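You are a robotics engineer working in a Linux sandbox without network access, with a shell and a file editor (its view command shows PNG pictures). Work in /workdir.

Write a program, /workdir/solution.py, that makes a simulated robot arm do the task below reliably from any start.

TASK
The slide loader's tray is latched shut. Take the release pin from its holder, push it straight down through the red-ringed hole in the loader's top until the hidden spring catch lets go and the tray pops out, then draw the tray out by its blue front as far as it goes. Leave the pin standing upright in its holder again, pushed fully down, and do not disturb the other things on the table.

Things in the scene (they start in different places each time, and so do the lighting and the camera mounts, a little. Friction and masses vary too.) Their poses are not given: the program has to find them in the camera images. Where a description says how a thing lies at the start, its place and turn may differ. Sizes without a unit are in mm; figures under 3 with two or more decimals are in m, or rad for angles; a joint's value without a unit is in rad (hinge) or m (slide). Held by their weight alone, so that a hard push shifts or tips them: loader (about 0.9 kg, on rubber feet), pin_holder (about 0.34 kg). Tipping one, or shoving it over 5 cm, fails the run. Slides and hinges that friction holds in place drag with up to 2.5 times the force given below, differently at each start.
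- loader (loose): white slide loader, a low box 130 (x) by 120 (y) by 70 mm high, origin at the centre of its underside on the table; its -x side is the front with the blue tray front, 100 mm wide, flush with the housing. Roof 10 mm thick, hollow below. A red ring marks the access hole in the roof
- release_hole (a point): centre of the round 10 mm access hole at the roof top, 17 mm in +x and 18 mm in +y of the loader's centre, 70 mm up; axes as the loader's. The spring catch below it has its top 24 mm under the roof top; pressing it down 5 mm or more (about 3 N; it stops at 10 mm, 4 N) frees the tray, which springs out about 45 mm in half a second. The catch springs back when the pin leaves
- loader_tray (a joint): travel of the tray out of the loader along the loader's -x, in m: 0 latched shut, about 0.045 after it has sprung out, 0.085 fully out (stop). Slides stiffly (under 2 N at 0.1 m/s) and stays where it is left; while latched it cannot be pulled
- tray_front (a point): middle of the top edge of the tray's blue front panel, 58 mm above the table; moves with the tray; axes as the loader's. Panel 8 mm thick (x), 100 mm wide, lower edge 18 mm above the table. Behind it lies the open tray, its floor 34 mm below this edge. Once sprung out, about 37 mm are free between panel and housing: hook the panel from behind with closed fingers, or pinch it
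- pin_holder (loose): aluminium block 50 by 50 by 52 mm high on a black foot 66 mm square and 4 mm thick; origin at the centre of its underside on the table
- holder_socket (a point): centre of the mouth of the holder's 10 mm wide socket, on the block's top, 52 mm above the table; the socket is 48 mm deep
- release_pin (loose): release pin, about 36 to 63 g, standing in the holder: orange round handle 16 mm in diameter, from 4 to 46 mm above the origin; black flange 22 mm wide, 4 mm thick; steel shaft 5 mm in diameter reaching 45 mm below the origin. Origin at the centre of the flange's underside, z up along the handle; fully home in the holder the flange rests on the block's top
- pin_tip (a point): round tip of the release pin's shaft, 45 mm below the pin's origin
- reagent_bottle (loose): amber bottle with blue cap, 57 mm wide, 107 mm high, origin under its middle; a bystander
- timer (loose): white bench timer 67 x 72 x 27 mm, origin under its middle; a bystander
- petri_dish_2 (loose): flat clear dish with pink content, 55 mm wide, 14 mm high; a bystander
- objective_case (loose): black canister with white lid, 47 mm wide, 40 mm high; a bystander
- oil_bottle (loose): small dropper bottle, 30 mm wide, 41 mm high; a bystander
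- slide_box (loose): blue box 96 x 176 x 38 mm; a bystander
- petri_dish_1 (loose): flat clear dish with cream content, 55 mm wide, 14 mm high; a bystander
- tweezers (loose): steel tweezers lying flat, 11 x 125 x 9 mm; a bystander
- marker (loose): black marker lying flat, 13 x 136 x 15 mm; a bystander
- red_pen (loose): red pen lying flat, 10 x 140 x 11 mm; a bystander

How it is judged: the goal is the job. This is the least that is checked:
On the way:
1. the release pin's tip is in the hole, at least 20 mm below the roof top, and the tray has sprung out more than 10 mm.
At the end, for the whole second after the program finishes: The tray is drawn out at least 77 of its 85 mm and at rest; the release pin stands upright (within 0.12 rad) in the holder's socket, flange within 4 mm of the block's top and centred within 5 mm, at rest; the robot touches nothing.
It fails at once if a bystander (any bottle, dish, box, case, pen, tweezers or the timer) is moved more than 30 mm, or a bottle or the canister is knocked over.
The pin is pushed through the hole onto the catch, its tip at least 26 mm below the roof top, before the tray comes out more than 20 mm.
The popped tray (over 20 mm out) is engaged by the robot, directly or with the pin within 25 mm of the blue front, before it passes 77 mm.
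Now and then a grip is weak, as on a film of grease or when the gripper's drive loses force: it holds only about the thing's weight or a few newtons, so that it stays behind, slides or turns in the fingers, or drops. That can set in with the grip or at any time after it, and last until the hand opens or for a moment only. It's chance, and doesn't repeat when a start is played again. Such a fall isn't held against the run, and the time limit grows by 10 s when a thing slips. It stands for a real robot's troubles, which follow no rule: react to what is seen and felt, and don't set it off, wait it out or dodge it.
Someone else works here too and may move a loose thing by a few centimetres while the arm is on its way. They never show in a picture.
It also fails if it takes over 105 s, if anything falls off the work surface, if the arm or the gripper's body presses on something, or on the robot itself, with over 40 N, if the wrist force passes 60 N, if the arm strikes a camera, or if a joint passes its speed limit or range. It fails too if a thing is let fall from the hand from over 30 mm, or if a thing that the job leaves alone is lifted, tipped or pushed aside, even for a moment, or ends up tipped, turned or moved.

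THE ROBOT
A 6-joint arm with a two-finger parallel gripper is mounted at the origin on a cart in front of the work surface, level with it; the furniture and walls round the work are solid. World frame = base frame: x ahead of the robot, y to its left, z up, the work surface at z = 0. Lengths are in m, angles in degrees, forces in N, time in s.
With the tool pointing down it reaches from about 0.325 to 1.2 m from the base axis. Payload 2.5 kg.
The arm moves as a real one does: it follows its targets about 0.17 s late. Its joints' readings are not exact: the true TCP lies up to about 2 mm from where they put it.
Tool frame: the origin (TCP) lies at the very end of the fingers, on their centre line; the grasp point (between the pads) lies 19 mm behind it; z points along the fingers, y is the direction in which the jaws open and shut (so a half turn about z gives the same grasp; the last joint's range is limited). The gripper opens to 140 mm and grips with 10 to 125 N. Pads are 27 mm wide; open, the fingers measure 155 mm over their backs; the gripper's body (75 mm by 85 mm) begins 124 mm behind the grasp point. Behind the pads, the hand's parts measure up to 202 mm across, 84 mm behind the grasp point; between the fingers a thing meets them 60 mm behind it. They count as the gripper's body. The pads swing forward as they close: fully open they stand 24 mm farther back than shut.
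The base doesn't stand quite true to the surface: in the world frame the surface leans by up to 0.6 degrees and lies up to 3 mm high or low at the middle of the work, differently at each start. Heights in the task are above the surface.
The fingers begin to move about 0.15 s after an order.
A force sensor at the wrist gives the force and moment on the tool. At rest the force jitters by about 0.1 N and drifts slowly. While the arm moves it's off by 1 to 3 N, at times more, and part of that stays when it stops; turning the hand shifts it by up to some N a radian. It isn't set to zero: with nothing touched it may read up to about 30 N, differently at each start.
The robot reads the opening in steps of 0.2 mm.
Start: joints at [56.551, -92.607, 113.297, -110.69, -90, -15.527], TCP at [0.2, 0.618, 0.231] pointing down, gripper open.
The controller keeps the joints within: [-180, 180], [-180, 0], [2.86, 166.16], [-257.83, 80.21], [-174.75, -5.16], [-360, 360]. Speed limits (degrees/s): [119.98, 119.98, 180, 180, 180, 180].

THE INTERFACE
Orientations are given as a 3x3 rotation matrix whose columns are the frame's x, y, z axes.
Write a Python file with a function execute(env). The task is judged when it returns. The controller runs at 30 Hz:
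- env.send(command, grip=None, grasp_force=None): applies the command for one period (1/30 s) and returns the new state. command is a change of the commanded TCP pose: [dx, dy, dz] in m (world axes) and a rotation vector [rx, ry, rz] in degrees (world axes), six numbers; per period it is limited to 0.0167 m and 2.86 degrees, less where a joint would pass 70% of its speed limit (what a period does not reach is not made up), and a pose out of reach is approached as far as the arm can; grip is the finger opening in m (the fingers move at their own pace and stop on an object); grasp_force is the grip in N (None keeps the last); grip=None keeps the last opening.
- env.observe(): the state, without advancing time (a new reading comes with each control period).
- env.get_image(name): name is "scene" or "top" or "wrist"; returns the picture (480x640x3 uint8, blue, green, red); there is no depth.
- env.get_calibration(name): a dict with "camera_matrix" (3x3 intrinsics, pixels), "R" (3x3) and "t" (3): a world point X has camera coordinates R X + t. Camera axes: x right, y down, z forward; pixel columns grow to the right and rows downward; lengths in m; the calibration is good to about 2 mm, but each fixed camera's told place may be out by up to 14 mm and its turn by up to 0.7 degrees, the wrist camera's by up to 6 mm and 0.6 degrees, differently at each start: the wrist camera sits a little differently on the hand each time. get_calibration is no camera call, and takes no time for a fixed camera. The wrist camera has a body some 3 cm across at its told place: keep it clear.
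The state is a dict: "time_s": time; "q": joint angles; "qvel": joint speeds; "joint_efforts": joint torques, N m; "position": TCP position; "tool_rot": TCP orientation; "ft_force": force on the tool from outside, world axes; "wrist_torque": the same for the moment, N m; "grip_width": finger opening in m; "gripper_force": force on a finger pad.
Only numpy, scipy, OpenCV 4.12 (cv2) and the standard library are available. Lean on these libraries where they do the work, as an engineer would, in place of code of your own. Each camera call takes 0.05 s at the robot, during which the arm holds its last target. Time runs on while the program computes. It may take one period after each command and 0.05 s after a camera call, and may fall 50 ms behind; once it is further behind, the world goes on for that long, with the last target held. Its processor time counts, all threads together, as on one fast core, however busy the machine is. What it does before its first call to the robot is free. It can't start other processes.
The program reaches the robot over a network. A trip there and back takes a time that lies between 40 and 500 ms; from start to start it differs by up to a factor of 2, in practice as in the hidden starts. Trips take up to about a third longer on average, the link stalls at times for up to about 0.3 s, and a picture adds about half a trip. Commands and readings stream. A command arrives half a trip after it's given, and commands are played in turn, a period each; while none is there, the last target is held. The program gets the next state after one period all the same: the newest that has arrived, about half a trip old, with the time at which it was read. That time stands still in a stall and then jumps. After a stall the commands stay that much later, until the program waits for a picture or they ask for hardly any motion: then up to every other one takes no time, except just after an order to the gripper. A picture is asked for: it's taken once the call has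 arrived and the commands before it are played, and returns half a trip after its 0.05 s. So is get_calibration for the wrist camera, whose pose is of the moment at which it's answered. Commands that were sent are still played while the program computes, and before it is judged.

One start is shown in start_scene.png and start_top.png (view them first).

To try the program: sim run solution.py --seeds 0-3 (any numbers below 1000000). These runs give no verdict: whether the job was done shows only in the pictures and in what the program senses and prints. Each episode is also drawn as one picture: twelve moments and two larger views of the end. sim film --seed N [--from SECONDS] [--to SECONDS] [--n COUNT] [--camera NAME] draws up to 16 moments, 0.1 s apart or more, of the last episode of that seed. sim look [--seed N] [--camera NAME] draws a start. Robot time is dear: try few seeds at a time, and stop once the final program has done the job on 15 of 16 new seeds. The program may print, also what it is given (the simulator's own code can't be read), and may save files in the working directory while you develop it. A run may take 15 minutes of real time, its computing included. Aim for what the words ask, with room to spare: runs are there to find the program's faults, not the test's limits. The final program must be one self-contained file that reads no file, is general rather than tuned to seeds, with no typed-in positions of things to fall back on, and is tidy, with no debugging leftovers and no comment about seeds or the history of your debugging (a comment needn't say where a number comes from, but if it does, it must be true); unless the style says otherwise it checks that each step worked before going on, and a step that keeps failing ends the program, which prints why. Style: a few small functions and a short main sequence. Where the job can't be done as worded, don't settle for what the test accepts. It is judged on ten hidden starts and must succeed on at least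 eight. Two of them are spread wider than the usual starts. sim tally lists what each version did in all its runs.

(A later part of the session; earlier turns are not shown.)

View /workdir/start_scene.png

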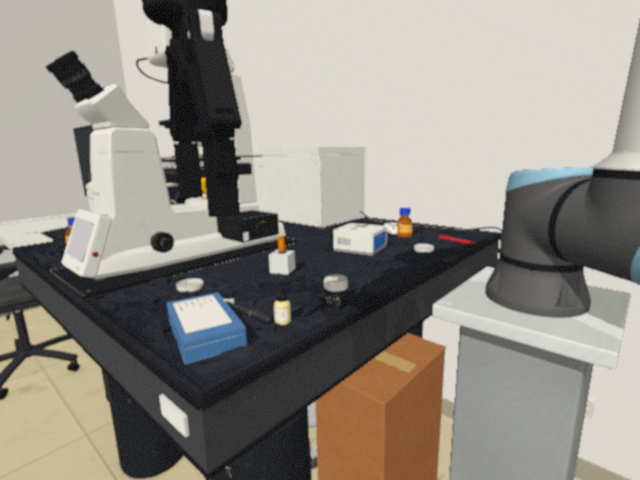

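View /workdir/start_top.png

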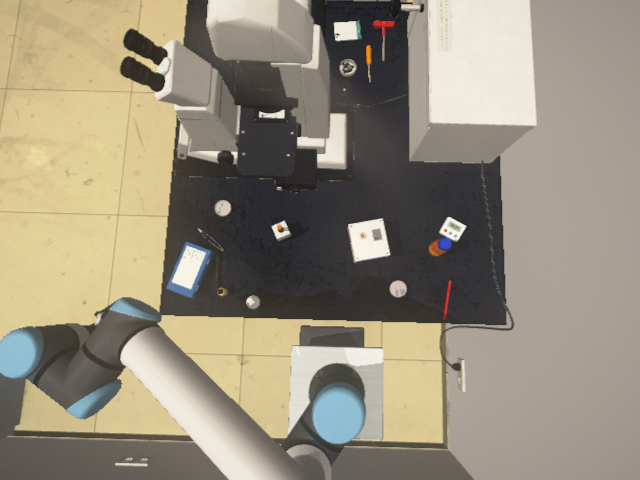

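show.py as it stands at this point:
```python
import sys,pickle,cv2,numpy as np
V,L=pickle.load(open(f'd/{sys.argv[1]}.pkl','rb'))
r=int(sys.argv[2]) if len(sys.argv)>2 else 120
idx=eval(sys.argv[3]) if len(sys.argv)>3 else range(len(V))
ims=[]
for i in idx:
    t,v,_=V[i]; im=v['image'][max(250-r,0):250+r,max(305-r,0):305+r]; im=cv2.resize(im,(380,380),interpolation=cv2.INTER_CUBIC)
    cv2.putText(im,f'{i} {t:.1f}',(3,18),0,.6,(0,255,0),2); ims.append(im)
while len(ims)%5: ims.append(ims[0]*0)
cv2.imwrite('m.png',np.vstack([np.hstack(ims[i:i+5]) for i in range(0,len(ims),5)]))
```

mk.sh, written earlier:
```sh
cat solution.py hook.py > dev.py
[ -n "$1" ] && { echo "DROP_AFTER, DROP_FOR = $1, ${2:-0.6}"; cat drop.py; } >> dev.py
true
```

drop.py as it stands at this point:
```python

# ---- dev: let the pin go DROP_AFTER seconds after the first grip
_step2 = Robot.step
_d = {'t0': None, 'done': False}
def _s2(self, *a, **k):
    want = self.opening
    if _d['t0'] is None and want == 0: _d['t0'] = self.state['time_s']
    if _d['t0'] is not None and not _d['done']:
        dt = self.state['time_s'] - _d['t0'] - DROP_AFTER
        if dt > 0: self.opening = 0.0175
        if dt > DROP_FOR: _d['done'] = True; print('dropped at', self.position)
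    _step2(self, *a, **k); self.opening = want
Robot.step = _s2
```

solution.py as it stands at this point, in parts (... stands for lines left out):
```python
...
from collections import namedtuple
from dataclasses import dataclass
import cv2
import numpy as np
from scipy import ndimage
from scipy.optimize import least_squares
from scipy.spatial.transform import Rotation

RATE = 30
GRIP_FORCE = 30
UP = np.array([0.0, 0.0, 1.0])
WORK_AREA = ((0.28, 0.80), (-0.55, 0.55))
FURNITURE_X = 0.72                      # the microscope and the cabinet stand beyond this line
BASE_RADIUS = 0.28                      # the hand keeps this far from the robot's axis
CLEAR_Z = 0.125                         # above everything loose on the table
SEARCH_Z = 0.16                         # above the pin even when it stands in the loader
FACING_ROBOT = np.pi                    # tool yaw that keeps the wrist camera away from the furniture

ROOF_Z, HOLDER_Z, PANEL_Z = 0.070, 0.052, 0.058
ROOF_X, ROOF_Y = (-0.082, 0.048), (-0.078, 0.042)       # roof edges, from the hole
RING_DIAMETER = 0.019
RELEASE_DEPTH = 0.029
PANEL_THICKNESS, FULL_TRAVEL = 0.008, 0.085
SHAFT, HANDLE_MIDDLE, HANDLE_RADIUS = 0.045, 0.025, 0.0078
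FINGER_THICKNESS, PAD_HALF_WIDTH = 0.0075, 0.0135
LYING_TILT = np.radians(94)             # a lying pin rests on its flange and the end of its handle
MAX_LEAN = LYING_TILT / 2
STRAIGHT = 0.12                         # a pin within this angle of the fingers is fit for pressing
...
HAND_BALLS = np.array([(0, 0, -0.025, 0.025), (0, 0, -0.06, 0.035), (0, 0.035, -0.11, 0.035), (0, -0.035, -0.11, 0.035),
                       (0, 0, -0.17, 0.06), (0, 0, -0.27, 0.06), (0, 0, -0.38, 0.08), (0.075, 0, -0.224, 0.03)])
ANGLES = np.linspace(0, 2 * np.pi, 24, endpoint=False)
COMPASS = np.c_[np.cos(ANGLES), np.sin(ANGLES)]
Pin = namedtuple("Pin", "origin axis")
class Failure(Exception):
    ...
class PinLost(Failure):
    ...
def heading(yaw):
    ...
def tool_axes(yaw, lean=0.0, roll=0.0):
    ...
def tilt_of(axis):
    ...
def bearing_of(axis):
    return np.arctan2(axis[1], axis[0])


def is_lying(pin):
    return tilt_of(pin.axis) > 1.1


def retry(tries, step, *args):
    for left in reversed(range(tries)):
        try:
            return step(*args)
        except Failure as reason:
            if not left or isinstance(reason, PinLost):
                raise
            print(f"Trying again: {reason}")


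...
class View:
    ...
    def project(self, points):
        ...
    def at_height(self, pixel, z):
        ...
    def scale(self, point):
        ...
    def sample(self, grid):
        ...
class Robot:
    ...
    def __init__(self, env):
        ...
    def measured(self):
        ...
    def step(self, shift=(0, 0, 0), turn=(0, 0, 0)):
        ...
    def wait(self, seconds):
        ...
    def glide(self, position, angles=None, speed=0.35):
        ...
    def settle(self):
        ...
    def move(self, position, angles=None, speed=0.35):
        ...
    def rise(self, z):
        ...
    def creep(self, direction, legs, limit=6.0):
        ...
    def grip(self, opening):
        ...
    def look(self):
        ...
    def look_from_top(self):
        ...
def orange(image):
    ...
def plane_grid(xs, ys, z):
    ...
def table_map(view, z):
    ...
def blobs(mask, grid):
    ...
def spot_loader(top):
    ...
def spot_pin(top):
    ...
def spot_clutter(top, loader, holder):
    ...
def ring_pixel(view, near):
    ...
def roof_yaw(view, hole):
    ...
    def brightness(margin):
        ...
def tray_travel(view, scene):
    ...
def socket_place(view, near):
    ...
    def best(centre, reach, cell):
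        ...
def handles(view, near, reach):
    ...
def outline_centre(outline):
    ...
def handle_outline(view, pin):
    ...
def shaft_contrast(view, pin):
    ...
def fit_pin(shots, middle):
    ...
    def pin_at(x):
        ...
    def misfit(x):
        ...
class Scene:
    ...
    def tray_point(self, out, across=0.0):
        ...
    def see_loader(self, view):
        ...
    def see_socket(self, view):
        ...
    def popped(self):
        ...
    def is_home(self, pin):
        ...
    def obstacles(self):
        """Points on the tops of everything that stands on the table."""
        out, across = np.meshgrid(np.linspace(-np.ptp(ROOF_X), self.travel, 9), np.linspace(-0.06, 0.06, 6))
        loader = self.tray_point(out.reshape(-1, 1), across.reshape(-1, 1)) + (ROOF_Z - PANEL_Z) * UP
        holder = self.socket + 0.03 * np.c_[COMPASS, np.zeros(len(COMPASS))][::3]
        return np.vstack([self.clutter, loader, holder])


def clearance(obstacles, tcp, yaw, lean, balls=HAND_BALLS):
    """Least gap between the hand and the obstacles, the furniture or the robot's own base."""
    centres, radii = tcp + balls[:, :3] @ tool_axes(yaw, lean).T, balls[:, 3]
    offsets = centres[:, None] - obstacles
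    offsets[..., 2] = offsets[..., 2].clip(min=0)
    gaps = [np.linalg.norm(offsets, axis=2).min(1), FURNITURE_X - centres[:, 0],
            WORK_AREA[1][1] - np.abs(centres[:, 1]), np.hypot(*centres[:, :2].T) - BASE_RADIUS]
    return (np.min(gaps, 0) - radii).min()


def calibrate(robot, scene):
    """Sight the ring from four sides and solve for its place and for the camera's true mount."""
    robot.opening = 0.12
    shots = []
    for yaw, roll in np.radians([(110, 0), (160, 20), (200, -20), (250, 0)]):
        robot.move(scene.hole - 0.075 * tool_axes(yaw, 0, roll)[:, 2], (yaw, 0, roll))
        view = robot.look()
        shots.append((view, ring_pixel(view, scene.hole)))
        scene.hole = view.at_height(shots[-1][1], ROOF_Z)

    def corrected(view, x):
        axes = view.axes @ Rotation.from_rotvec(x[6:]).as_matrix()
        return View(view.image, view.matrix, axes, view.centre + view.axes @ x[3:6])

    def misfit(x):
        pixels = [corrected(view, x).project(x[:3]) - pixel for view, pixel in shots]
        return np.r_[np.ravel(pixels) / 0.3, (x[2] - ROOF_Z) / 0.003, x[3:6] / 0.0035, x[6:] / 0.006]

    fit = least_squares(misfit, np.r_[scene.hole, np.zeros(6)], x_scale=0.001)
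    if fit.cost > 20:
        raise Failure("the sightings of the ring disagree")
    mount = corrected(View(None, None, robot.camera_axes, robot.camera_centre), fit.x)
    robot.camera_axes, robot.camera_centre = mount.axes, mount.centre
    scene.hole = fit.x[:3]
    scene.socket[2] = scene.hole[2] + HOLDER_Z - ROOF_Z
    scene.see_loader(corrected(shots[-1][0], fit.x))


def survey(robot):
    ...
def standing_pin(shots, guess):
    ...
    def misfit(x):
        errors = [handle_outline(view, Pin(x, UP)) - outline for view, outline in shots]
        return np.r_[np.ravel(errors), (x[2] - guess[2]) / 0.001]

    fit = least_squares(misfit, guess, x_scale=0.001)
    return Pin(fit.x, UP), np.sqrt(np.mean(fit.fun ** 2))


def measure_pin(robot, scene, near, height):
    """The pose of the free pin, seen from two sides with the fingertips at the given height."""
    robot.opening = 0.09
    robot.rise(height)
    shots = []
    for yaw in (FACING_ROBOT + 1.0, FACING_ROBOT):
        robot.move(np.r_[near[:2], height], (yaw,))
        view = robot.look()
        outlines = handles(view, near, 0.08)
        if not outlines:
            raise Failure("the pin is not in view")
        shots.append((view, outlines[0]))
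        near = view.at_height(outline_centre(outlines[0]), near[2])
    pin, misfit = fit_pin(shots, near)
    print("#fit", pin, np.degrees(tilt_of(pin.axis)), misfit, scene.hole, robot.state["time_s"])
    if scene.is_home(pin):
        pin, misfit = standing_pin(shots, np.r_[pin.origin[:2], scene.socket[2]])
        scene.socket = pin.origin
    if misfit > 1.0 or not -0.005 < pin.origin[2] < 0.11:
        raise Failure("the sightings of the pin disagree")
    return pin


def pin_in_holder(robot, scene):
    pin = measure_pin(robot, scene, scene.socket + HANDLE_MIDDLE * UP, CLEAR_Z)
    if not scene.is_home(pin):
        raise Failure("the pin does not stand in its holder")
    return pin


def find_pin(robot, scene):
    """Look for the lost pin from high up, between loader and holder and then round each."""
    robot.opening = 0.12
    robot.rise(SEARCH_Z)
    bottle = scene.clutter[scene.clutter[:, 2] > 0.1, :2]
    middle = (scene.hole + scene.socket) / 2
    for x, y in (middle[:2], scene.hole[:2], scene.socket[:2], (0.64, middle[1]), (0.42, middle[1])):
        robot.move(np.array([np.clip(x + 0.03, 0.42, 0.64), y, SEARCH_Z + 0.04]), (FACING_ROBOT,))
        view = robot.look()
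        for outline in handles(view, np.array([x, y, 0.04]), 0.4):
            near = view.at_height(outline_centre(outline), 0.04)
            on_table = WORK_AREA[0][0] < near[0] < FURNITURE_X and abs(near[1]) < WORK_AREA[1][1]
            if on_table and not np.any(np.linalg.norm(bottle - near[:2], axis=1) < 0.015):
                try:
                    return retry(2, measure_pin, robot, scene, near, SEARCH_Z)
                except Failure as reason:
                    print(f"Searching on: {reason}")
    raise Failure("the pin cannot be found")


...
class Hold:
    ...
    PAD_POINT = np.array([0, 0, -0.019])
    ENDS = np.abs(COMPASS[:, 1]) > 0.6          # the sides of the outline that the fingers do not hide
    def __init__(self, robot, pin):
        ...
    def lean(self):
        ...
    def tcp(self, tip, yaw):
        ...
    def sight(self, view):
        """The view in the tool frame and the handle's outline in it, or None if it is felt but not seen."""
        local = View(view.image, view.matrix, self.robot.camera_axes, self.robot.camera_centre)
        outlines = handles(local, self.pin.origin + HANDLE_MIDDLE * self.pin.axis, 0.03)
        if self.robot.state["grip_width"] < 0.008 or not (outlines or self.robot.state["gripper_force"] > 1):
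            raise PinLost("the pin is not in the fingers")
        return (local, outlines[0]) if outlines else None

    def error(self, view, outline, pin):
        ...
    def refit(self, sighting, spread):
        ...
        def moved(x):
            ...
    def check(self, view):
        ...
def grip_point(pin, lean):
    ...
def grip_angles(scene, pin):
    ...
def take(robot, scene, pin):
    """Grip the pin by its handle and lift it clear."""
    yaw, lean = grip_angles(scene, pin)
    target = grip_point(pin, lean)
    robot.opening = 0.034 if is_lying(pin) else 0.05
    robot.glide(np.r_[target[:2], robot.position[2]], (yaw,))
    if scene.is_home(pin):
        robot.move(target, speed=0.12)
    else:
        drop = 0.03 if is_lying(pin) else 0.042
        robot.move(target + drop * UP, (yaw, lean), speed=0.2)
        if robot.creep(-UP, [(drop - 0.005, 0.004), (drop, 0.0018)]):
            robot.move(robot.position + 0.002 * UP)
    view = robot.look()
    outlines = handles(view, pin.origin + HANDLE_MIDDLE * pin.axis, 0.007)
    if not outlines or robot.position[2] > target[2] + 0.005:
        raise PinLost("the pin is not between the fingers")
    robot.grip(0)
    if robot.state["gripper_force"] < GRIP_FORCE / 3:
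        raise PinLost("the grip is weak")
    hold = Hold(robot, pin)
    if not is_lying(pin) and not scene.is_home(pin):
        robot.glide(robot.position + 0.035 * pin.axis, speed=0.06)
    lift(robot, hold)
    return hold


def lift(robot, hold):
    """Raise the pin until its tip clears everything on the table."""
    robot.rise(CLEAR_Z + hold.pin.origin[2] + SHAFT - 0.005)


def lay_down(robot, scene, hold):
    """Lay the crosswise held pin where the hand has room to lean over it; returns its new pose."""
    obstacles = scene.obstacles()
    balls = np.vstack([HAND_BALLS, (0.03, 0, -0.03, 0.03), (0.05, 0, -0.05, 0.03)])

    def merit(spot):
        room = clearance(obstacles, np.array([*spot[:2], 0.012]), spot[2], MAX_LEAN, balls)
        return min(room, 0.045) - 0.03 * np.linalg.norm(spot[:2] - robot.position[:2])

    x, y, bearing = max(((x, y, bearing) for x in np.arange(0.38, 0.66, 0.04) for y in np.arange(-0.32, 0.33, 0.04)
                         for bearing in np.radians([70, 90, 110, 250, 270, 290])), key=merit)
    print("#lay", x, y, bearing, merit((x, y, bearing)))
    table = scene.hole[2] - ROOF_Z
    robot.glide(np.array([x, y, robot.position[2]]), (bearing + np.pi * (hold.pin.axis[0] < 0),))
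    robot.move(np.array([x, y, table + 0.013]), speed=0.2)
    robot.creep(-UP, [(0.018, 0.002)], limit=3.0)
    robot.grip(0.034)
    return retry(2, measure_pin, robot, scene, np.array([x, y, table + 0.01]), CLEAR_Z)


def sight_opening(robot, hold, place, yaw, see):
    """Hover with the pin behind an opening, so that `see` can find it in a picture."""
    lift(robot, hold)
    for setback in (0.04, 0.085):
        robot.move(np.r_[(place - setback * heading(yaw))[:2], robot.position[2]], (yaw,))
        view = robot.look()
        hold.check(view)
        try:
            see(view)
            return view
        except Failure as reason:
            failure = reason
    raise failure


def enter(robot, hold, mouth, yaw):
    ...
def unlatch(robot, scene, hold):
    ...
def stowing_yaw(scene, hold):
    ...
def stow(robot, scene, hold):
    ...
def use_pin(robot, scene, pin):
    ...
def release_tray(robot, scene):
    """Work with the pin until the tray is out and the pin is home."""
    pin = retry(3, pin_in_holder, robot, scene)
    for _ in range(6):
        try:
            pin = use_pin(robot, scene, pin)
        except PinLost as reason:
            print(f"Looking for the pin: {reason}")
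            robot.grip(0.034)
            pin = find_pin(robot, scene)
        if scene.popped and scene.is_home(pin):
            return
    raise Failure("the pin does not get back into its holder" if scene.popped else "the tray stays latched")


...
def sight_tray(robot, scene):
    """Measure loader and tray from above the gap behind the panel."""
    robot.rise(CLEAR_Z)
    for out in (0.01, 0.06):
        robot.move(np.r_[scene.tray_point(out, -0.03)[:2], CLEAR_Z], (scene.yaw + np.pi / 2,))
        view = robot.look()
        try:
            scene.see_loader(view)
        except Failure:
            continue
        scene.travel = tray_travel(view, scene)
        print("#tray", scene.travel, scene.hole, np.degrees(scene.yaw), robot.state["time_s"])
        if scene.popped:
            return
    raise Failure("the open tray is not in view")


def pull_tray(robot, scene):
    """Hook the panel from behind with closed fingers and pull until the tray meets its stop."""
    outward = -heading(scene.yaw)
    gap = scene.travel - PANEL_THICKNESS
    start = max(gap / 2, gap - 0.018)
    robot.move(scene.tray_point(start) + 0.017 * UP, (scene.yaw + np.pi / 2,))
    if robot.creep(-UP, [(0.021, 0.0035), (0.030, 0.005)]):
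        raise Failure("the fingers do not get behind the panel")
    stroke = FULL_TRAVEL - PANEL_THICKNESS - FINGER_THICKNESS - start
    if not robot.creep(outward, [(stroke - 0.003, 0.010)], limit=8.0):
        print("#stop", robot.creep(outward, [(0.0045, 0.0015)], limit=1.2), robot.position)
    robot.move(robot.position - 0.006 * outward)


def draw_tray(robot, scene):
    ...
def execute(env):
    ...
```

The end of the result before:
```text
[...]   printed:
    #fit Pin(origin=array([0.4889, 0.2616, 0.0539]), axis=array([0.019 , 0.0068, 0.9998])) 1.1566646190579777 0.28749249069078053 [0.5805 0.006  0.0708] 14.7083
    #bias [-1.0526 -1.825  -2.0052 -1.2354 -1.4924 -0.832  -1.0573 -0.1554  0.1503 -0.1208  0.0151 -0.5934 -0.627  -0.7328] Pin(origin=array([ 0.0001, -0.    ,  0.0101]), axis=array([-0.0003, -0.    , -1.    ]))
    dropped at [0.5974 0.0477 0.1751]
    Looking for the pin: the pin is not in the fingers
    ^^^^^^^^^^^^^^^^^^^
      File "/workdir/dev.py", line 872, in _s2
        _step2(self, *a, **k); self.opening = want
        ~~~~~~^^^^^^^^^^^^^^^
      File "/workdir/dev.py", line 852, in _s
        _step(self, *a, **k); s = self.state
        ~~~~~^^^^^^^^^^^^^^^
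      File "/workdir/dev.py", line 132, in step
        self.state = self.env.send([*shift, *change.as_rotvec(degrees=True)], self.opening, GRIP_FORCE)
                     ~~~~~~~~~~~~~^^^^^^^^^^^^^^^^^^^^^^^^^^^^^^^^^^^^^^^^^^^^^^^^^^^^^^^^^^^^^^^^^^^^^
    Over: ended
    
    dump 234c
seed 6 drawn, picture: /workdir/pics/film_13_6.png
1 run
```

```bash
cd /workdir; python3 show.py 234c 240 'range(8,len(V))'; python3 -c "
import pickle,numpy as np
np.set_printoptions(precision=3,suppress=True,linewidth=200)
V,L=pickle.load(open('d/234c.pkl','rb'))
print(L[-30::5])"
```

View /workdir/m.png

View /workdir/pics/film_13_6.png

```text
[[  25.183    0.664    0.104    0.16     0.664    0.103    0.16    -5.328    8.042    1.229    0.09     0.      -6.129  -87.454  116.013 -118.562  -90.003 -243.421]
 [  25.35     0.664    0.104    0.16     0.665    0.102    0.16    -5.388    8.002    1.456    0.09     0.      -6.136  -87.448  116.007 -118.561  -90.    -242.721]
 [  25.517    0.664    0.103    0.16     0.667    0.101    0.16    -4.716    7.755    0.732    0.09     0.      -6.178  -87.399  115.959 -118.558  -90.004 -238.653]
 [  25.683    0.665    0.102    0.16     0.668    0.099    0.16    -5.808    8.121    1.087    0.09     0.      -6.267  -87.311  115.863 -118.553  -90.001 -230.659]
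 [  25.85     0.667    0.1      0.16     0.67     0.097    0.16    -4.788    8.124    1.21     0.09     0.      -6.382  -87.19   115.735 -118.546  -90.002 -219.94 ]
 [  26.017    0.669    0.099    0.16     0.671    0.096    0.16    -5.901    8.35     1.908    0.09     0.      -6.506  -87.058  115.596 -118.538  -90.003 -208.362]]
```

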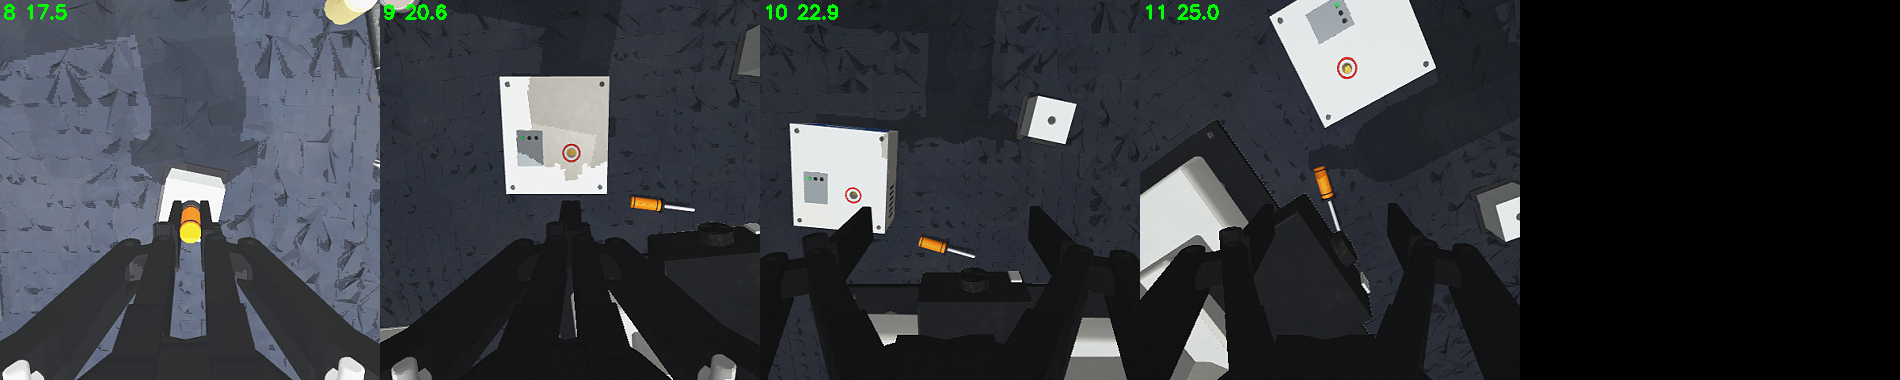

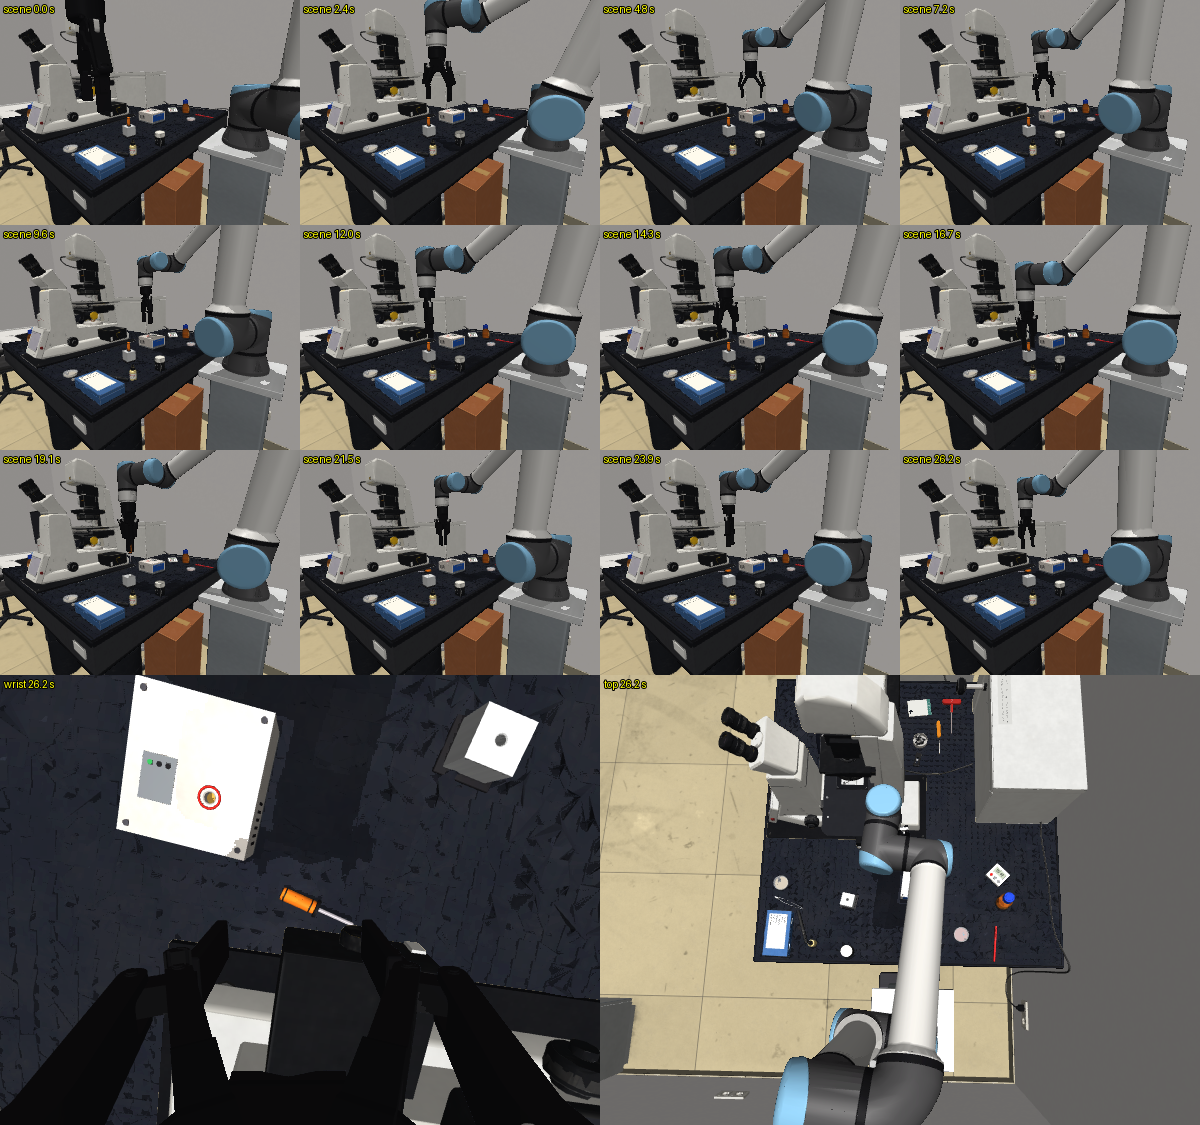

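```bash
cd /workdir; cp solution.py dev.py; cat >> dev.py <<'E'
def execute(env):
    robot = Robot(env)
    robot.opening=0.14
    for p,a in (((.45,.45,.3),(0,-.6)),((.47,.25,.35),(0,-.5)),((.47,.0,.3),(0,-.7)),((.5,-.25,.3),(0,-.5)),((.5,.1,.12),(0,-.6))):
        robot.glide(np.array(p),a,speed=.25);robot.wait(.7);robot.look()
E
cat hook.py >> dev.py; sim run dev.py --seeds 6; python3 - <<'E'
import glob,os,pickle,cv2,numpy as np
f=max(glob.glob('d/*.pkl'),key=os.path.getmtime);os.rename(f,'d/micro.pkl')
V,L=pickle.load(open('d/micro.pkl','rb'))
ims=[(255*(v['image']/255)**.55).astype(np.uint8) for t,v,m in V]+[cv2.imread('start_scene.png')]
cv2.imwrite('m.png',np.vstack([np.hstack(ims[:3]),np.hstack(ims[3:])]))
E
```

View /workdir/m.png

```text
seed 6: stopped at 6.35 s: the arm or the gripper's body pressed on something with over 40 N (arm forearm on wall_x1_c0) (6.35 s)
  peaks (forces smoothed over 0.04 s; joint_speed as a share of its limit): {'wrist_N': 2.54, 'joint_speed': 0.42}
  printed:
    ^^^^
      File "/workdir/dev.py", line 148, in glide
        self.step(shift * share, turn * share)
        ~~~~~~~~~^^^^^^^^^^^^^^^^^^^^^^^^^^^^^
      File "/workdir/dev.py", line 857, in _s
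        _step(self, *a, **k); s = self.state
        ~~~~~^^^^^^^^^^^^^^^
      File "/workdir/dev.py", line 132, in step
        self.state = self.env.send([*shift, *change.as_rotvec(degrees=True)], self.opening, GRIP_FORCE)
                     ~~~~~~~~~~~~~^^^^^^^^^^^^^^^^^^^^^^^^^^^^^^^^^^^^^^^^^^^^^^^^^^^^^^^^^^^^^^^^^^^^^
    Over: ended
    
    dump d07b
seed 6 drawn, picture: /workdir/pics/film_14_6.png
1 run
Traceback (most recent call last):
  File "<stdin>", line 5, in <module>
ValueError: need at least one array to concatenate
```

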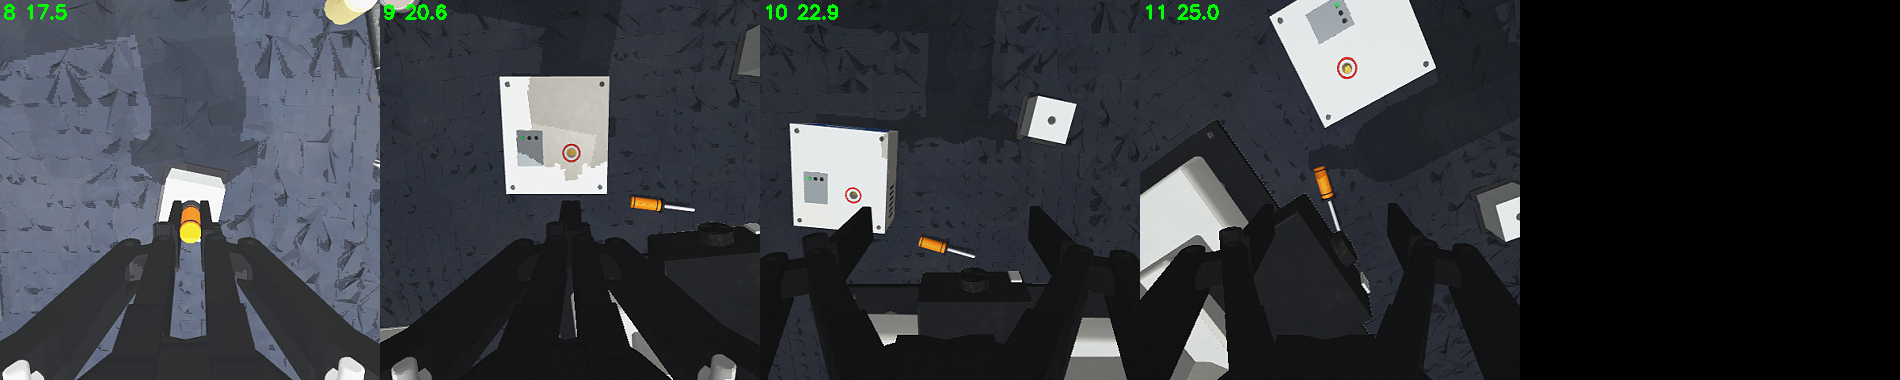

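```bash
cd /workdir; python3 - <<'E'
import pickle,cv2,numpy as np,glob
np.set_printoptions(precision=3,suppress=True,linewidth=200)
def elbow(q):
    q=np.radians(q);r=.6127*np.cos(q[...,1]);return np.stack([r*np.cos(q[...,0]),r*np.sin(q[...,0])],-1)
V,L=pickle.load(open('d/micro.pkl','rb'));print(L[-1],elbow(L[-1,12:]))
ims=[(255*(v['image']/255)**.55).astype(np.uint8) for t,v,m in V]+[cv2.imread('start_scene.png')]
cv2.imwrite('m.png',np.hstack(ims))
for f in ['4d75','d6f7','0a6d','bce9']:
    V,L=pickle.load(open(f'd/{f}.pkl','rb'));e=elbow(L[:,12:]);i=e[:,0].argmin();print(f,e[i],L[i,:4],L[i,12:])
# planar model
def ik(r,z):
    a,b=.6127,.5716;p=np.sqrt(r*r-.174**2)-.12;h=z+H-.181;d=np.hypot(p,h)
    q3=np.pi-np.arccos((a*a+b*b-d*d)/(2*a*b));q2=-(np.arctan2(h,p)+np.arccos((a*a+d*d-b*b)/(2*a*d)));return np.degrees([q2,q3]),a*np.cos(q2)
for H in (.36,.38,.4):print(H,ik(np.hypot(.5019,.0524),.15))
H=.38
for r in (.31,.325,.34,.36,.4):print(r,ik(r,.04),ik(r,.125),ik(r,.2))
E
```

View /workdir/m.png

```text
[   6.25     0.47     0.179    0.336    0.47     0.105    0.321   -3.486    9.685    3.581    0.14     0.       0.916 -128.854  136.862 -129.857  -90.42     0.794] [-0.384 -0.006]
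4d75 [-0.25   0.154] [46.542  0.386 -0.033  0.122] [ -31.608 -118.637  143.153 -114.568  -90.    -125.61 ]
d6f7 [-0.168 -0.035] [2.408 0.428 0.266 0.184] [  11.631 -106.28   129.471 -113.198  -90.002  -81.166]
0a6d [-0.268 -0.019] [19.017  0.374  0.201  0.174] [   3.995 -116.011  136.298 -110.31   -89.999 -175.979]
bce9 [-0.213 -0.021] [2.642 0.417 0.217 0.183] [   5.709 -110.412  132.165 -111.759  -90.002  -87.375]
0.36 (array([-104.477,  132.012]), np.float64(-0.15317373180995406))
0.38 (array([-105.578,  130.536]), np.float64(-0.16453977870423322))
0.4 (array([-106.556,  129.008]), np.float64(-0.17459258667012792))
0.31 (array([-128.607,  153.411]), np.float64(-0.3823085327466762)) (array([-133.573,  145.681]), np.float64(-0.4223218188534189)) (array([-135.108,  138.461]), np.float64(-0.434059864505386))
0.325 (array([-125.292,  152.472]), np.float64(-0.3539862527957713)) (array([-130.704,  144.931]), np.float64(-0.3995698256910806)) (array([-132.601,  137.821]), np.float64(-0.41473233784827745))
0.34 (array([-122.205,  151.471]), np.float64(-0.32653863255725357)) (array([-127.966,  144.121]), np.float64(-0.3769261843608302)) (array([-130.179,  137.125]), np.float64(-0.3953026657600648))
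0.36 (array([-118.4  ,  150.053]), np.float64(-0.2914115369575529)) (array([-124.502,  142.955]), np.float64(-0.34705140669030954)) (array([-127.07 ,  136.116]), np.float64(-0.3693337704147852))
0.4 (array([-111.673,  146.983]), np.float64(-0.22627259763699809)) (array([-118.135,  140.371]), np.float64(-0.28892164442404633)) (array([-121.223,  133.85 ]), np.float64(-0.31760244899925855))
```

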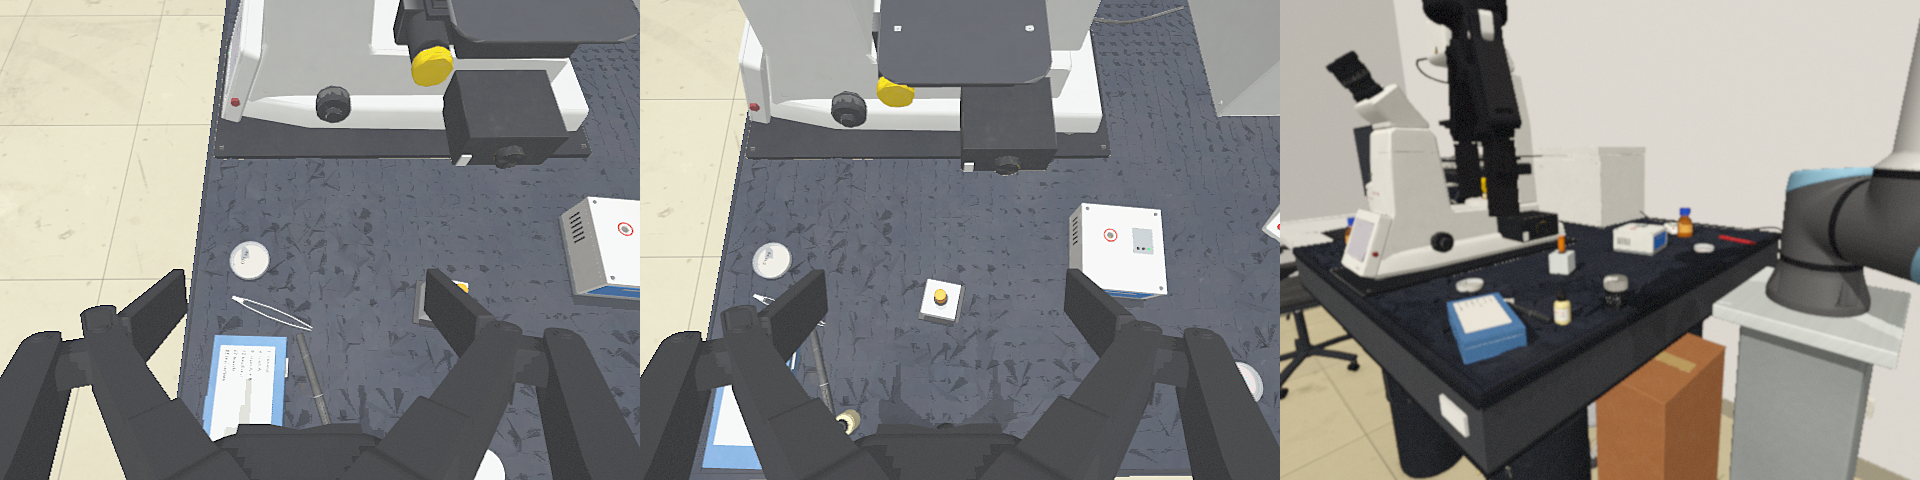

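```bash
cd /workdir; python3 - <<'E'
import pickle,cv2,numpy as np
from solution import *
np.set_printoptions(precision=3,suppress=True,linewidth=200)
V,L=pickle.load(open('d/micro.pkl','rb'));vs=[View(**v) for t,v,m in V]
V,L=pickle.load(open('d/234c.pkl','rb'));top=View(**V[0][1])
def tri(*obs):
    f=least_squares(lambda X:np.concatenate([v.project(X)-p for v,p in obs]),[.7,.2,.1]);return f.x,f.fun
for n,a,b in (('stageL',(452,36),(241,80)),('stageR',(638,38),(411,80)),('boxL',(468,137),(322,150)),('boxR',(566,135),(416,148)),('knob',(510,157),(367,166)),('plateL',(214,157),(106,158)),('plateR',(590,153),(469,156)),('yellow',(431,65),(256,92))):
    print(n,*tri((vs[0],np.array(a)),(vs[1],np.array(b))))
print('cab',vs[1].at_height((577,116),0))
im=cv2.resize((255*(top.image[20:220,100:560]/255)**.5).astype(np.uint8),None,fx=4,fy=4)
for z,c in((0.0,(0,255,0)),(.27,(0,0,255))):
  for x in (.6,.65,.7,.75):
    for y in np.arange(-.5,.6,.05):
        p=(top.project(np.array([x,y,z]))-[100,20])*4;cv2.circle(im,tuple(p.astype(int).tolist()),3 if abs(y)>.01 else 7,c,-1)
cv2.imwrite('m.png',im)
E
```

View /workdir/m.png

```text
stageL [0.675 0.314 0.293] [ 1.069  2.838 -1.141 -2.887]
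stageR [0.67  0.148 0.296] [ 0.448  1.294 -0.479 -1.343]
boxL [0.691 0.229 0.128] [ 0.272  0.831 -0.286 -0.858]
boxR [0.695 0.093 0.127] [ 0.29   0.925 -0.305 -0.961]
knob [0.678 0.16  0.101] [ 0.032  0.103 -0.034 -0.108]
plateL [0.74  0.611 0.014] [-0.054 -0.149  0.056  0.15 ]
plateR [ 0.746 -0.04   0.012] [ 0.277  0.915 -0.288 -0.946]
yellow [0.709 0.309 0.231] [ 0.554  1.508 -0.583 -1.521]
cab [ 0.835 -0.262  0.   ]
```

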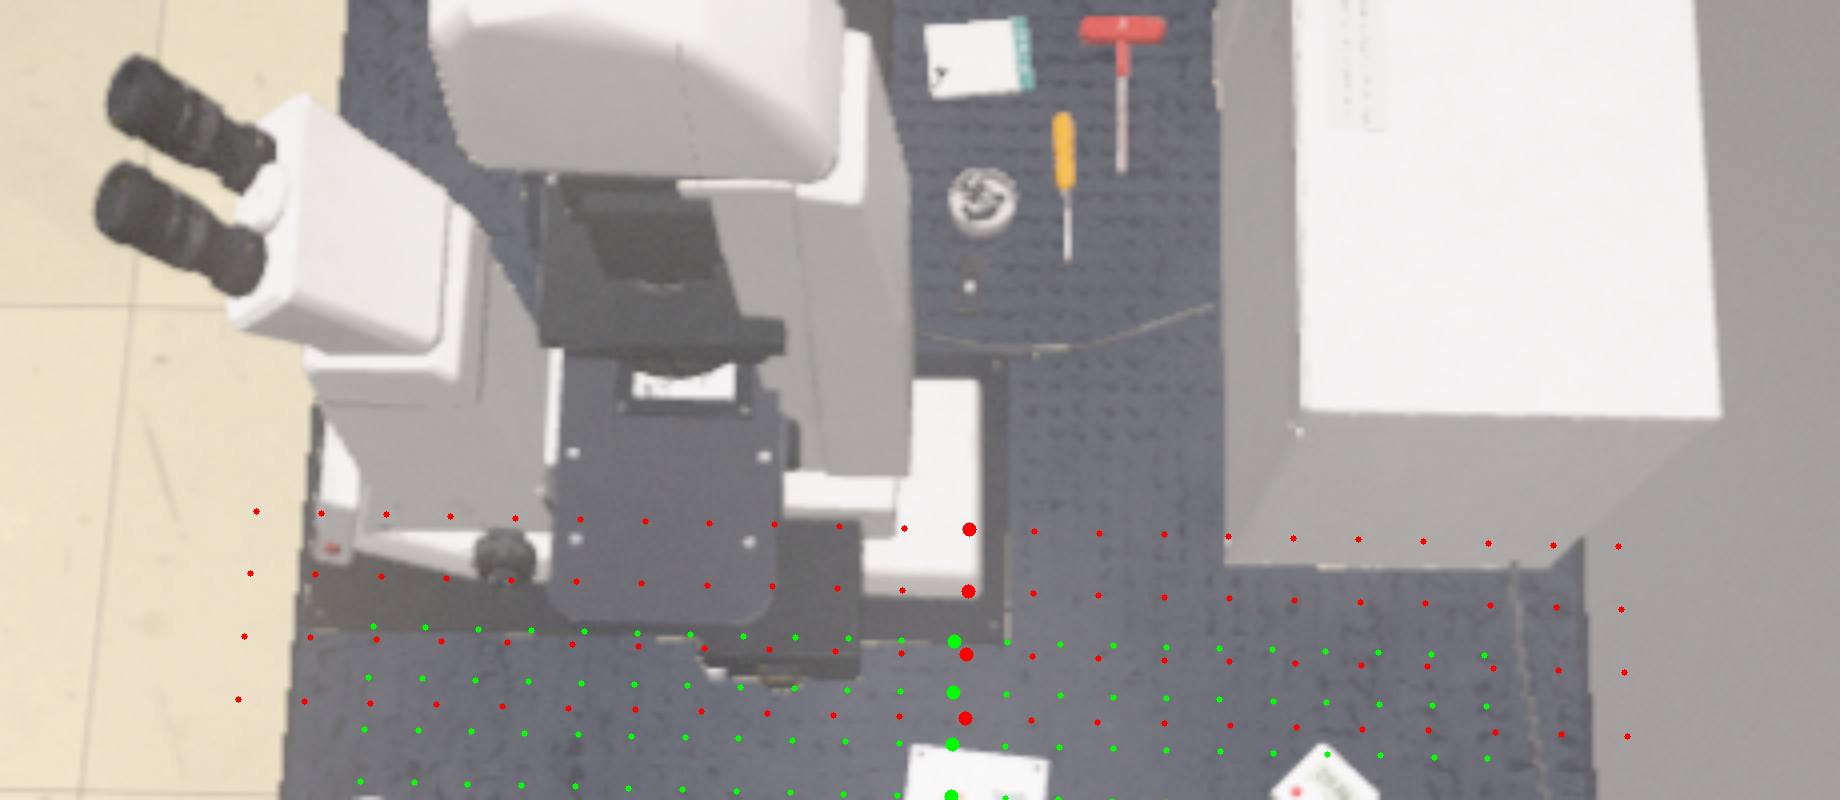

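```bash
cd /workdir; python3 - <<'E'
s=open('solution.py').read()
def rep(a,b):
    global s
    assert s.count(a)==1,a
    s=s.replace(a,b)
def between(a,b,new):
    global s
    i=s.index(a);j=s.index(b,i);s=s[:i]+new+s[j:]
between("FURNITURE_X =","CLEAR_Z =",'''# Keep-out zones (near x, least y, most y) of the fixed furniture: microscope stage, its body, cabinet.
FURNITURE = np.array([(0.66, 0.09, 0.33), (0.745, -0.05, 0.65), (0.82, -0.65, 0.65)])
LEAST_RADIUS = 0.37                     # with the wrist nearer its base, the elbow nears the wall behind
''')
rep('''def retry(''','''def furniture_gap(points):
    x, y = points[..., :1], points[..., 1:2]
    near, least, most = FURNITURE.T
    return np.hypot((near - x).clip(min=0), y - y.clip(least, most)).min(-1)


def lookout(place, z, hand_radius=0.115):
    """The point at height z nearest the place where the hand can turn without meeting furniture."""
    span = np.linspace(-0.2, 0.2, 81)
    points = plane_grid(place[0] + span, place[1] + span, z).reshape(-1, 3)
    points = points[(furniture_gap(points) > hand_radius) & (np.hypot(*points[:, :2].T) > LEAST_RADIUS)]
    return points[np.linalg.norm(points[:, :2] - place[:2], axis=1).argmin()]


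def retry(''')
between("def clearance(","def calibrate(",'''def clearance(obstacles, tcp, yaw, lean, balls=HAND_BALLS):
    """Least gap between the hand and the obstacles, the furniture or the edge of the arm's room."""
    centres = tcp + balls[:, :3] @ tool_axes(yaw, lean).T
    offsets = centres[:, None] - obstacles
    offsets[..., 2] = offsets[..., 2].clip(min=0)
    gaps = [np.linalg.norm(offsets, axis=2).min(1), furniture_gap(centres), WORK_AREA[1][1] - np.abs(centres[:, 1])]
    return min((np.min(gaps, 0) - balls[:, 3]).min(), np.hypot(*centres[:, :2].T).min() - LEAST_RADIUS + 0.02)


''')
rep('''    robot.opening = 0.12
    shots = []''','''    robot.opening = 0.14
    shots = []''')
rep('''        robot.move(scene.hole - 0.075 * tool_axes(yaw, 0, roll)[:, 2], (yaw, 0, roll))
''','''        place = scene.hole - 0.075 * tool_axes(yaw, 0, roll)[:, 2]
        robot.move(lookout(place, place[2]), (yaw, 0, roll))
''')
between("def measure_pin(","    pin, misfit = fit_pin",'''def resting_handle(robot, near, patience):
    """A view and the handle's outline in it, waiting up to `patience` pictures for it to stop rolling."""
    before = None
    for _ in range(patience + 1):
        view = robot.look()
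        outlines = handles(view, near, 0.08)
        if not outlines:
            raise Failure("the pin is not in view")
        if not patience or (before is not None and np.abs(outlines[0] - before).mean() < 0.4):
            return view, outlines[0]
        before, near = outlines[0], view.at_height(outline_centre(outlines[0]), near[2])
        robot.wait(0.2)
    raise Failure("the pin does not come to rest")


def measure_pin(robot, scene, near, height, patience=15):
    """The pose of the free pin, seen from two sides with the fingertips at the given height."""
    robot.opening = 0.12
    robot.rise(height)
    shots = []
    for yaw in sorted((FACING_ROBOT + 0.8, FACING_ROBOT - 0.2), key=lambda yaw: abs(yaw - robot.angles[0])):
        robot.move(lookout(near, height), (yaw,))
        view, outline = resting_handle(robot, near, 0 if shots else patience)
        shots.append((view, outline))
        near = view.at_height(outline_centre(outline), near[2])
''')
rep("HANDLE_MIDDLE * UP, CLEAR_Z)\n    if not","HANDLE_MIDDLE * UP, CLEAR_Z, patience=0)\n    if not")
between("def find_pin(","                try:",'''def find_pin(robot, scene):
    """Look for the lost pin from where the hand is, then from over other parts of the table."""
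    robot.rise(SEARCH_Z)
    robot.grip(0.12)
    bottle = scene.clutter[scene.clutter[:, 2] > 0.1, :2]
    middle = (scene.hole + scene.socket) / 2
    for place in (robot.position, middle, middle + [0.15, 0, 0], middle - [0.1, 0, 0], scene.hole, scene.socket):
        robot.move(lookout(place, SEARCH_Z), (FACING_ROBOT - 0.2,))
        view = robot.look()
        for outline in handles(view, np.r_[place[:2], 0.04], 0.4):
            near = view.at_height(outline_centre(outline), 0.04)
            on_table = near[0] > WORK_AREA[0][0] and abs(near[1]) < WORK_AREA[1][1] and furniture_gap(near) > 0
            if on_table and not np.any(np.linalg.norm(bottle - near[:2], axis=1) < 0.015):
''')
rep('''    robot.rise(SEARCH_Z)
    robot.grip(0.12)
''','''    robot.grip(0.034)
    robot.rise(SEARCH_Z)
    robot.opening = 0.12
''')
rep('''            robot.grip(0.034)
            pin = find''','''            pin = find''')
rep('''    if robot.state["gripper_force"] < GRIP_FORCE / 3:
        raise PinLost("the grip is weak")
    hold = Hold(robot, pin)
''','''    hold = Hold(robot, pin)
    if robot.state["gripper_force"] < GRIP_FORCE / 3:
        raise PinLost("the grip is weak")
''')
rep('''    robot.rise(CLEAR_Z + hold.pin.origin[2] + SHAFT - 0.005)
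''','''    robot.rise(CLEAR_Z + hold.pin.origin[2] + SHAFT - 0.005)
    if robot.state["grip_width"] < HANDLE_RADIUS:
        raise PinLost("the pin stayed behind")
''')
rep('self.robot.state["grip_width"] < 0.008','self.robot.state["grip_width"] < HANDLE_RADIUS')
rep('''    robot.opening = 0.034 if is_lying(pin) else 0.05
''','''    if furniture_gap(target) < 0.04 or np.hypot(*target[:2]) < LEAST_RADIUS - 0.04:
        raise Failure("the pin lies where the hand cannot get at it")
    robot.opening = 0.034 if is_lying(pin) else 0.05
''')
rep('''    for setback in (0.04, 0.085):
        robot.move(np.r_[(place - setback * heading(yaw))[:2], robot.position[2]], (yaw,))
''','''    for back, aside in ((0.02, 0), (0.04, 0.09), (0.04, -0.09)):
        spot = place - back * heading(yaw) + aside * heading(yaw + np.pi / 2)
        robot.move(lookout(spot, robot.position[2], 0.075), (yaw,))
''')
rep("robot.position - 0.006 * outward)","robot.position - 0.015 * outward)")
rep("    robot.move(robot.position - 0.015","    robot.glide(robot.position - 0.015")
rep("np.r_[scene.tray_point(out, -0.03)[:2], CLEAR_Z]","lookout(scene.tray_point(out, -0.03), CLEAR_Z, 0.075)")
open('solution.py','w').write(s)
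E
sed -i 's/^Robot.step = _s2/Robot.step = _s2\ndef draw_tray(*a): pass/' drop.py
sh mk.sh 2.2;  sim run dev.py --seeds 3-4
```

```text
seed 3: ran (94.84 s, 0.16 s of it while the program computed)
  peaks (forces smoothed over 0.04 s; joint_speed as a share of its limit): {'wrist_N': 18.16, 'joint_speed': 0.5}; upsets: ['loader was moved 25 mm at 2.6 s']
  printed:
    #fit Pin(origin=array([ 0.4349, -0.307 ,  0.0471]), axis=array([0.0138, 0.0037, 0.9999])) 0.8190585946695079 0.4162852978282911 [ 0.5295 -0.0054  0.0669] 13.925
    #bias [-0.7591 -0.1889 -0.0463  0.2665  0.2141  0.3167  0.6688  0.134  -0.315  -0.6801 -0.2073 -0.7319 -1.181  -1.414 ] Pin(origin=array([0.0001, 0.    , 0.0101]), axis=array([-0.0001, -0.    , -1.    ]))
    dropped at [ 0.5196 -0.0826  0.1751]
    Looking for the pin: the pin is not in the fingers
    #fit Pin(origin=array([ 0.4612, -0.2465,  0.0131]), axis=array([ 0.8602, -0.4281, -0.2772])) 106.09494976690875 0.6696198209417065 [ 0.5295 -0.0054  0.0669] 25.75
    #bias [2.2446 3.1413 3.7133 4.279  4.1019 3.5208 3.4661 2.4932 2.3933 2.1289 2.1618 1.8487 1.6481 1.0189] Pin(origin=array([-0.0135,  0.    ,  0.0114]), axis=array([ 0.858 , -0.    , -0.5137]))
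    #refit [-0.0005  0.0024  0.1377] 8.980262607820007
    #socket [ 0.4346 -0.3076  0.048 ] -0.8936492338216908 45.0833
    #rim -0.002781167489061792
    #rim -0.002753259693931087
    #short -0.0010637979361899919
    #home [ 0.0011 -0.0003  0.0002] 0.35785848477518406
    #bias [-0.8036 -0.6096 -0.3664  0.2026 -0.1072 -0.1063  0.621   0.1686 -0.0394 -0.1131 -0.1557 -0.4229 -0.6358 -0.6699] Pin(origin=array([0.0001, 0.    , 0.0102]), axis=array([-0.0002, -0.    , -1.    ]))
    Looking for the pin: the grip is weak
    #fit Pin(origin=array([ 0.4358, -0.3082,  0.0481]), axis=array([0.0064, 0.0032, 1.    ])) 0.4103351344871439 0.3723392370180262 [ 0.5295 -0.0054  0.0669] 69.875
    #bias [-0.7647 -0.1958 -0.0542  0.258   0.4642  0.8082  1.3681  0.1349 -0.4471 -0.6775 -0.2043 -0.7981 -1.544  -1.4115] Pin(origin=array([0.0001, 0.    , 0.0102]), axis=array([-0.0001, -0.    , -1.    ]))
    #press False 0.045 82.375
    #socket [ 0.4348 -0.3081  0.0481] 0.00014692797650752158 85.3167
    #short 0.0003156004813946525
    #home [-0.      0.0001  0.0001] 0.3430762379340876
    Done: the pin is back in its holder and the tray is out 45 mm.
    dump 4d75
seed 4: ran (93.97 s, 0.26 s of it while the program computed)
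  peaks (forces smoothed over 0.04 s; joint_speed as a share of its limit): {'wrist_N': 20.25, 'joint_speed': 0.66}
  printed:
    #fit Pin(origin=array([ 0.5129, -0.3987,  0.0531]), axis=array([-0.0097, -0.0075,  0.9999])) 0.7035975565314121 0.2669561570119347 [ 0.6532 -0.0194  0.0716] 14.6917
    #bias [ 0.0586  0.4327  0.3366  0.3821  0.0511  0.3833  0.7004 -0.3408 -0.2139 -0.4585 -0.0161 -0.5867 -0.5937 -0.6845] Pin(origin=array([0.0001, 0.    , 0.0101]), axis=array([-0.0002, -0.    , -1.    ]))
    dropped at [ 0.5964 -0.1965  0.1751]
    Looking for the pin: the pin is not in the fingers
    #fit Pin(origin=array([ 0.5548, -0.2181,  0.0241]), axis=array([ 0.2878,  0.8993, -0.3292])) 109.221792997337 0.5043067610179951 [ 0.6532 -0.0194  0.0716] 26.7167
    #bias [-0.1569 -0.1346  0.7229  1.5148  1.0311  0.5366  0.6858 -1.1522 -1.1406 -0.277   1.9044 -0.5735 -1.8643 -2.2717] Pin(origin=array([ 0.0226,  0.    , -0.0148]), axis=array([-0.9443,  0.    ,  0.3292]))
    #refit [ 0.0003  0.0005 -0.0049] 7.090730997302026
    #lay 0.49999999999999994 -0.24000000000000005 1.9198621771937625 0.04273498868918499
    #fit Pin(origin=array([ 0.5071, -0.2619,  0.0248]), axis=array([-0.2838,  0.8878, -0.3624])) 111.248509233588 0.4076194559156482 [ 0.6532 -0.0194  0.0716] 43.6167
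    #bias [ 7.1418  7.1173  7.4046  8.1071  7.924   8.2153  8.6304 -0.666  -0.7374 -0.5389 -0.9543 -1.6176 -1.0432 -0.3516] Pin(origin=array([-0.015 , -0.    ,  0.0104]), axis=array([ 0.9005, -0.    , -0.4348]))
    #refit [0.0016 0.0041 0.1847] 19.08694932418516
    #refit [-0.0002  0.0039  0.1044] 1.6649465037821822
    The pin has shifted in the fingers.
    #socket [ 0.5129 -0.3988  0.0532] -0.8318539494078354 56.8583
    #short -0.0036739603904889645
    #home [-0.0005  0.0001 -0.0001] 0.26693785145622834
    #bias [ 0.1353  0.3925  0.441   0.4903 -0.1029  0.1116  0.0709  0.3022  0.0731 -0.2881 -0.1078 -0.4164 -0.173  -0.0419] Pin(origin=array([0.0001, 0.    , 0.0101]), axis=array([-0.0002, -0.    , -1.    ]))
    #press False 0.043000000000000003 80.9333
    #socket [ 0.513  -0.3993  0.0532] 0.00017990337371502486 84.0917
    #short 0.00016030237563381677
    #home [ 0.0002 -0.     -0.    ] 0.1650602710609504
    Done: the pin is back in its holder and the tray is out 43 mm.
    dump d6f7
seed 3 drawn, picture: /workdir/pics/film_16_3.png
seed 4 drawn, picture: /workdir/pics/film_16_4.png
2 run
```

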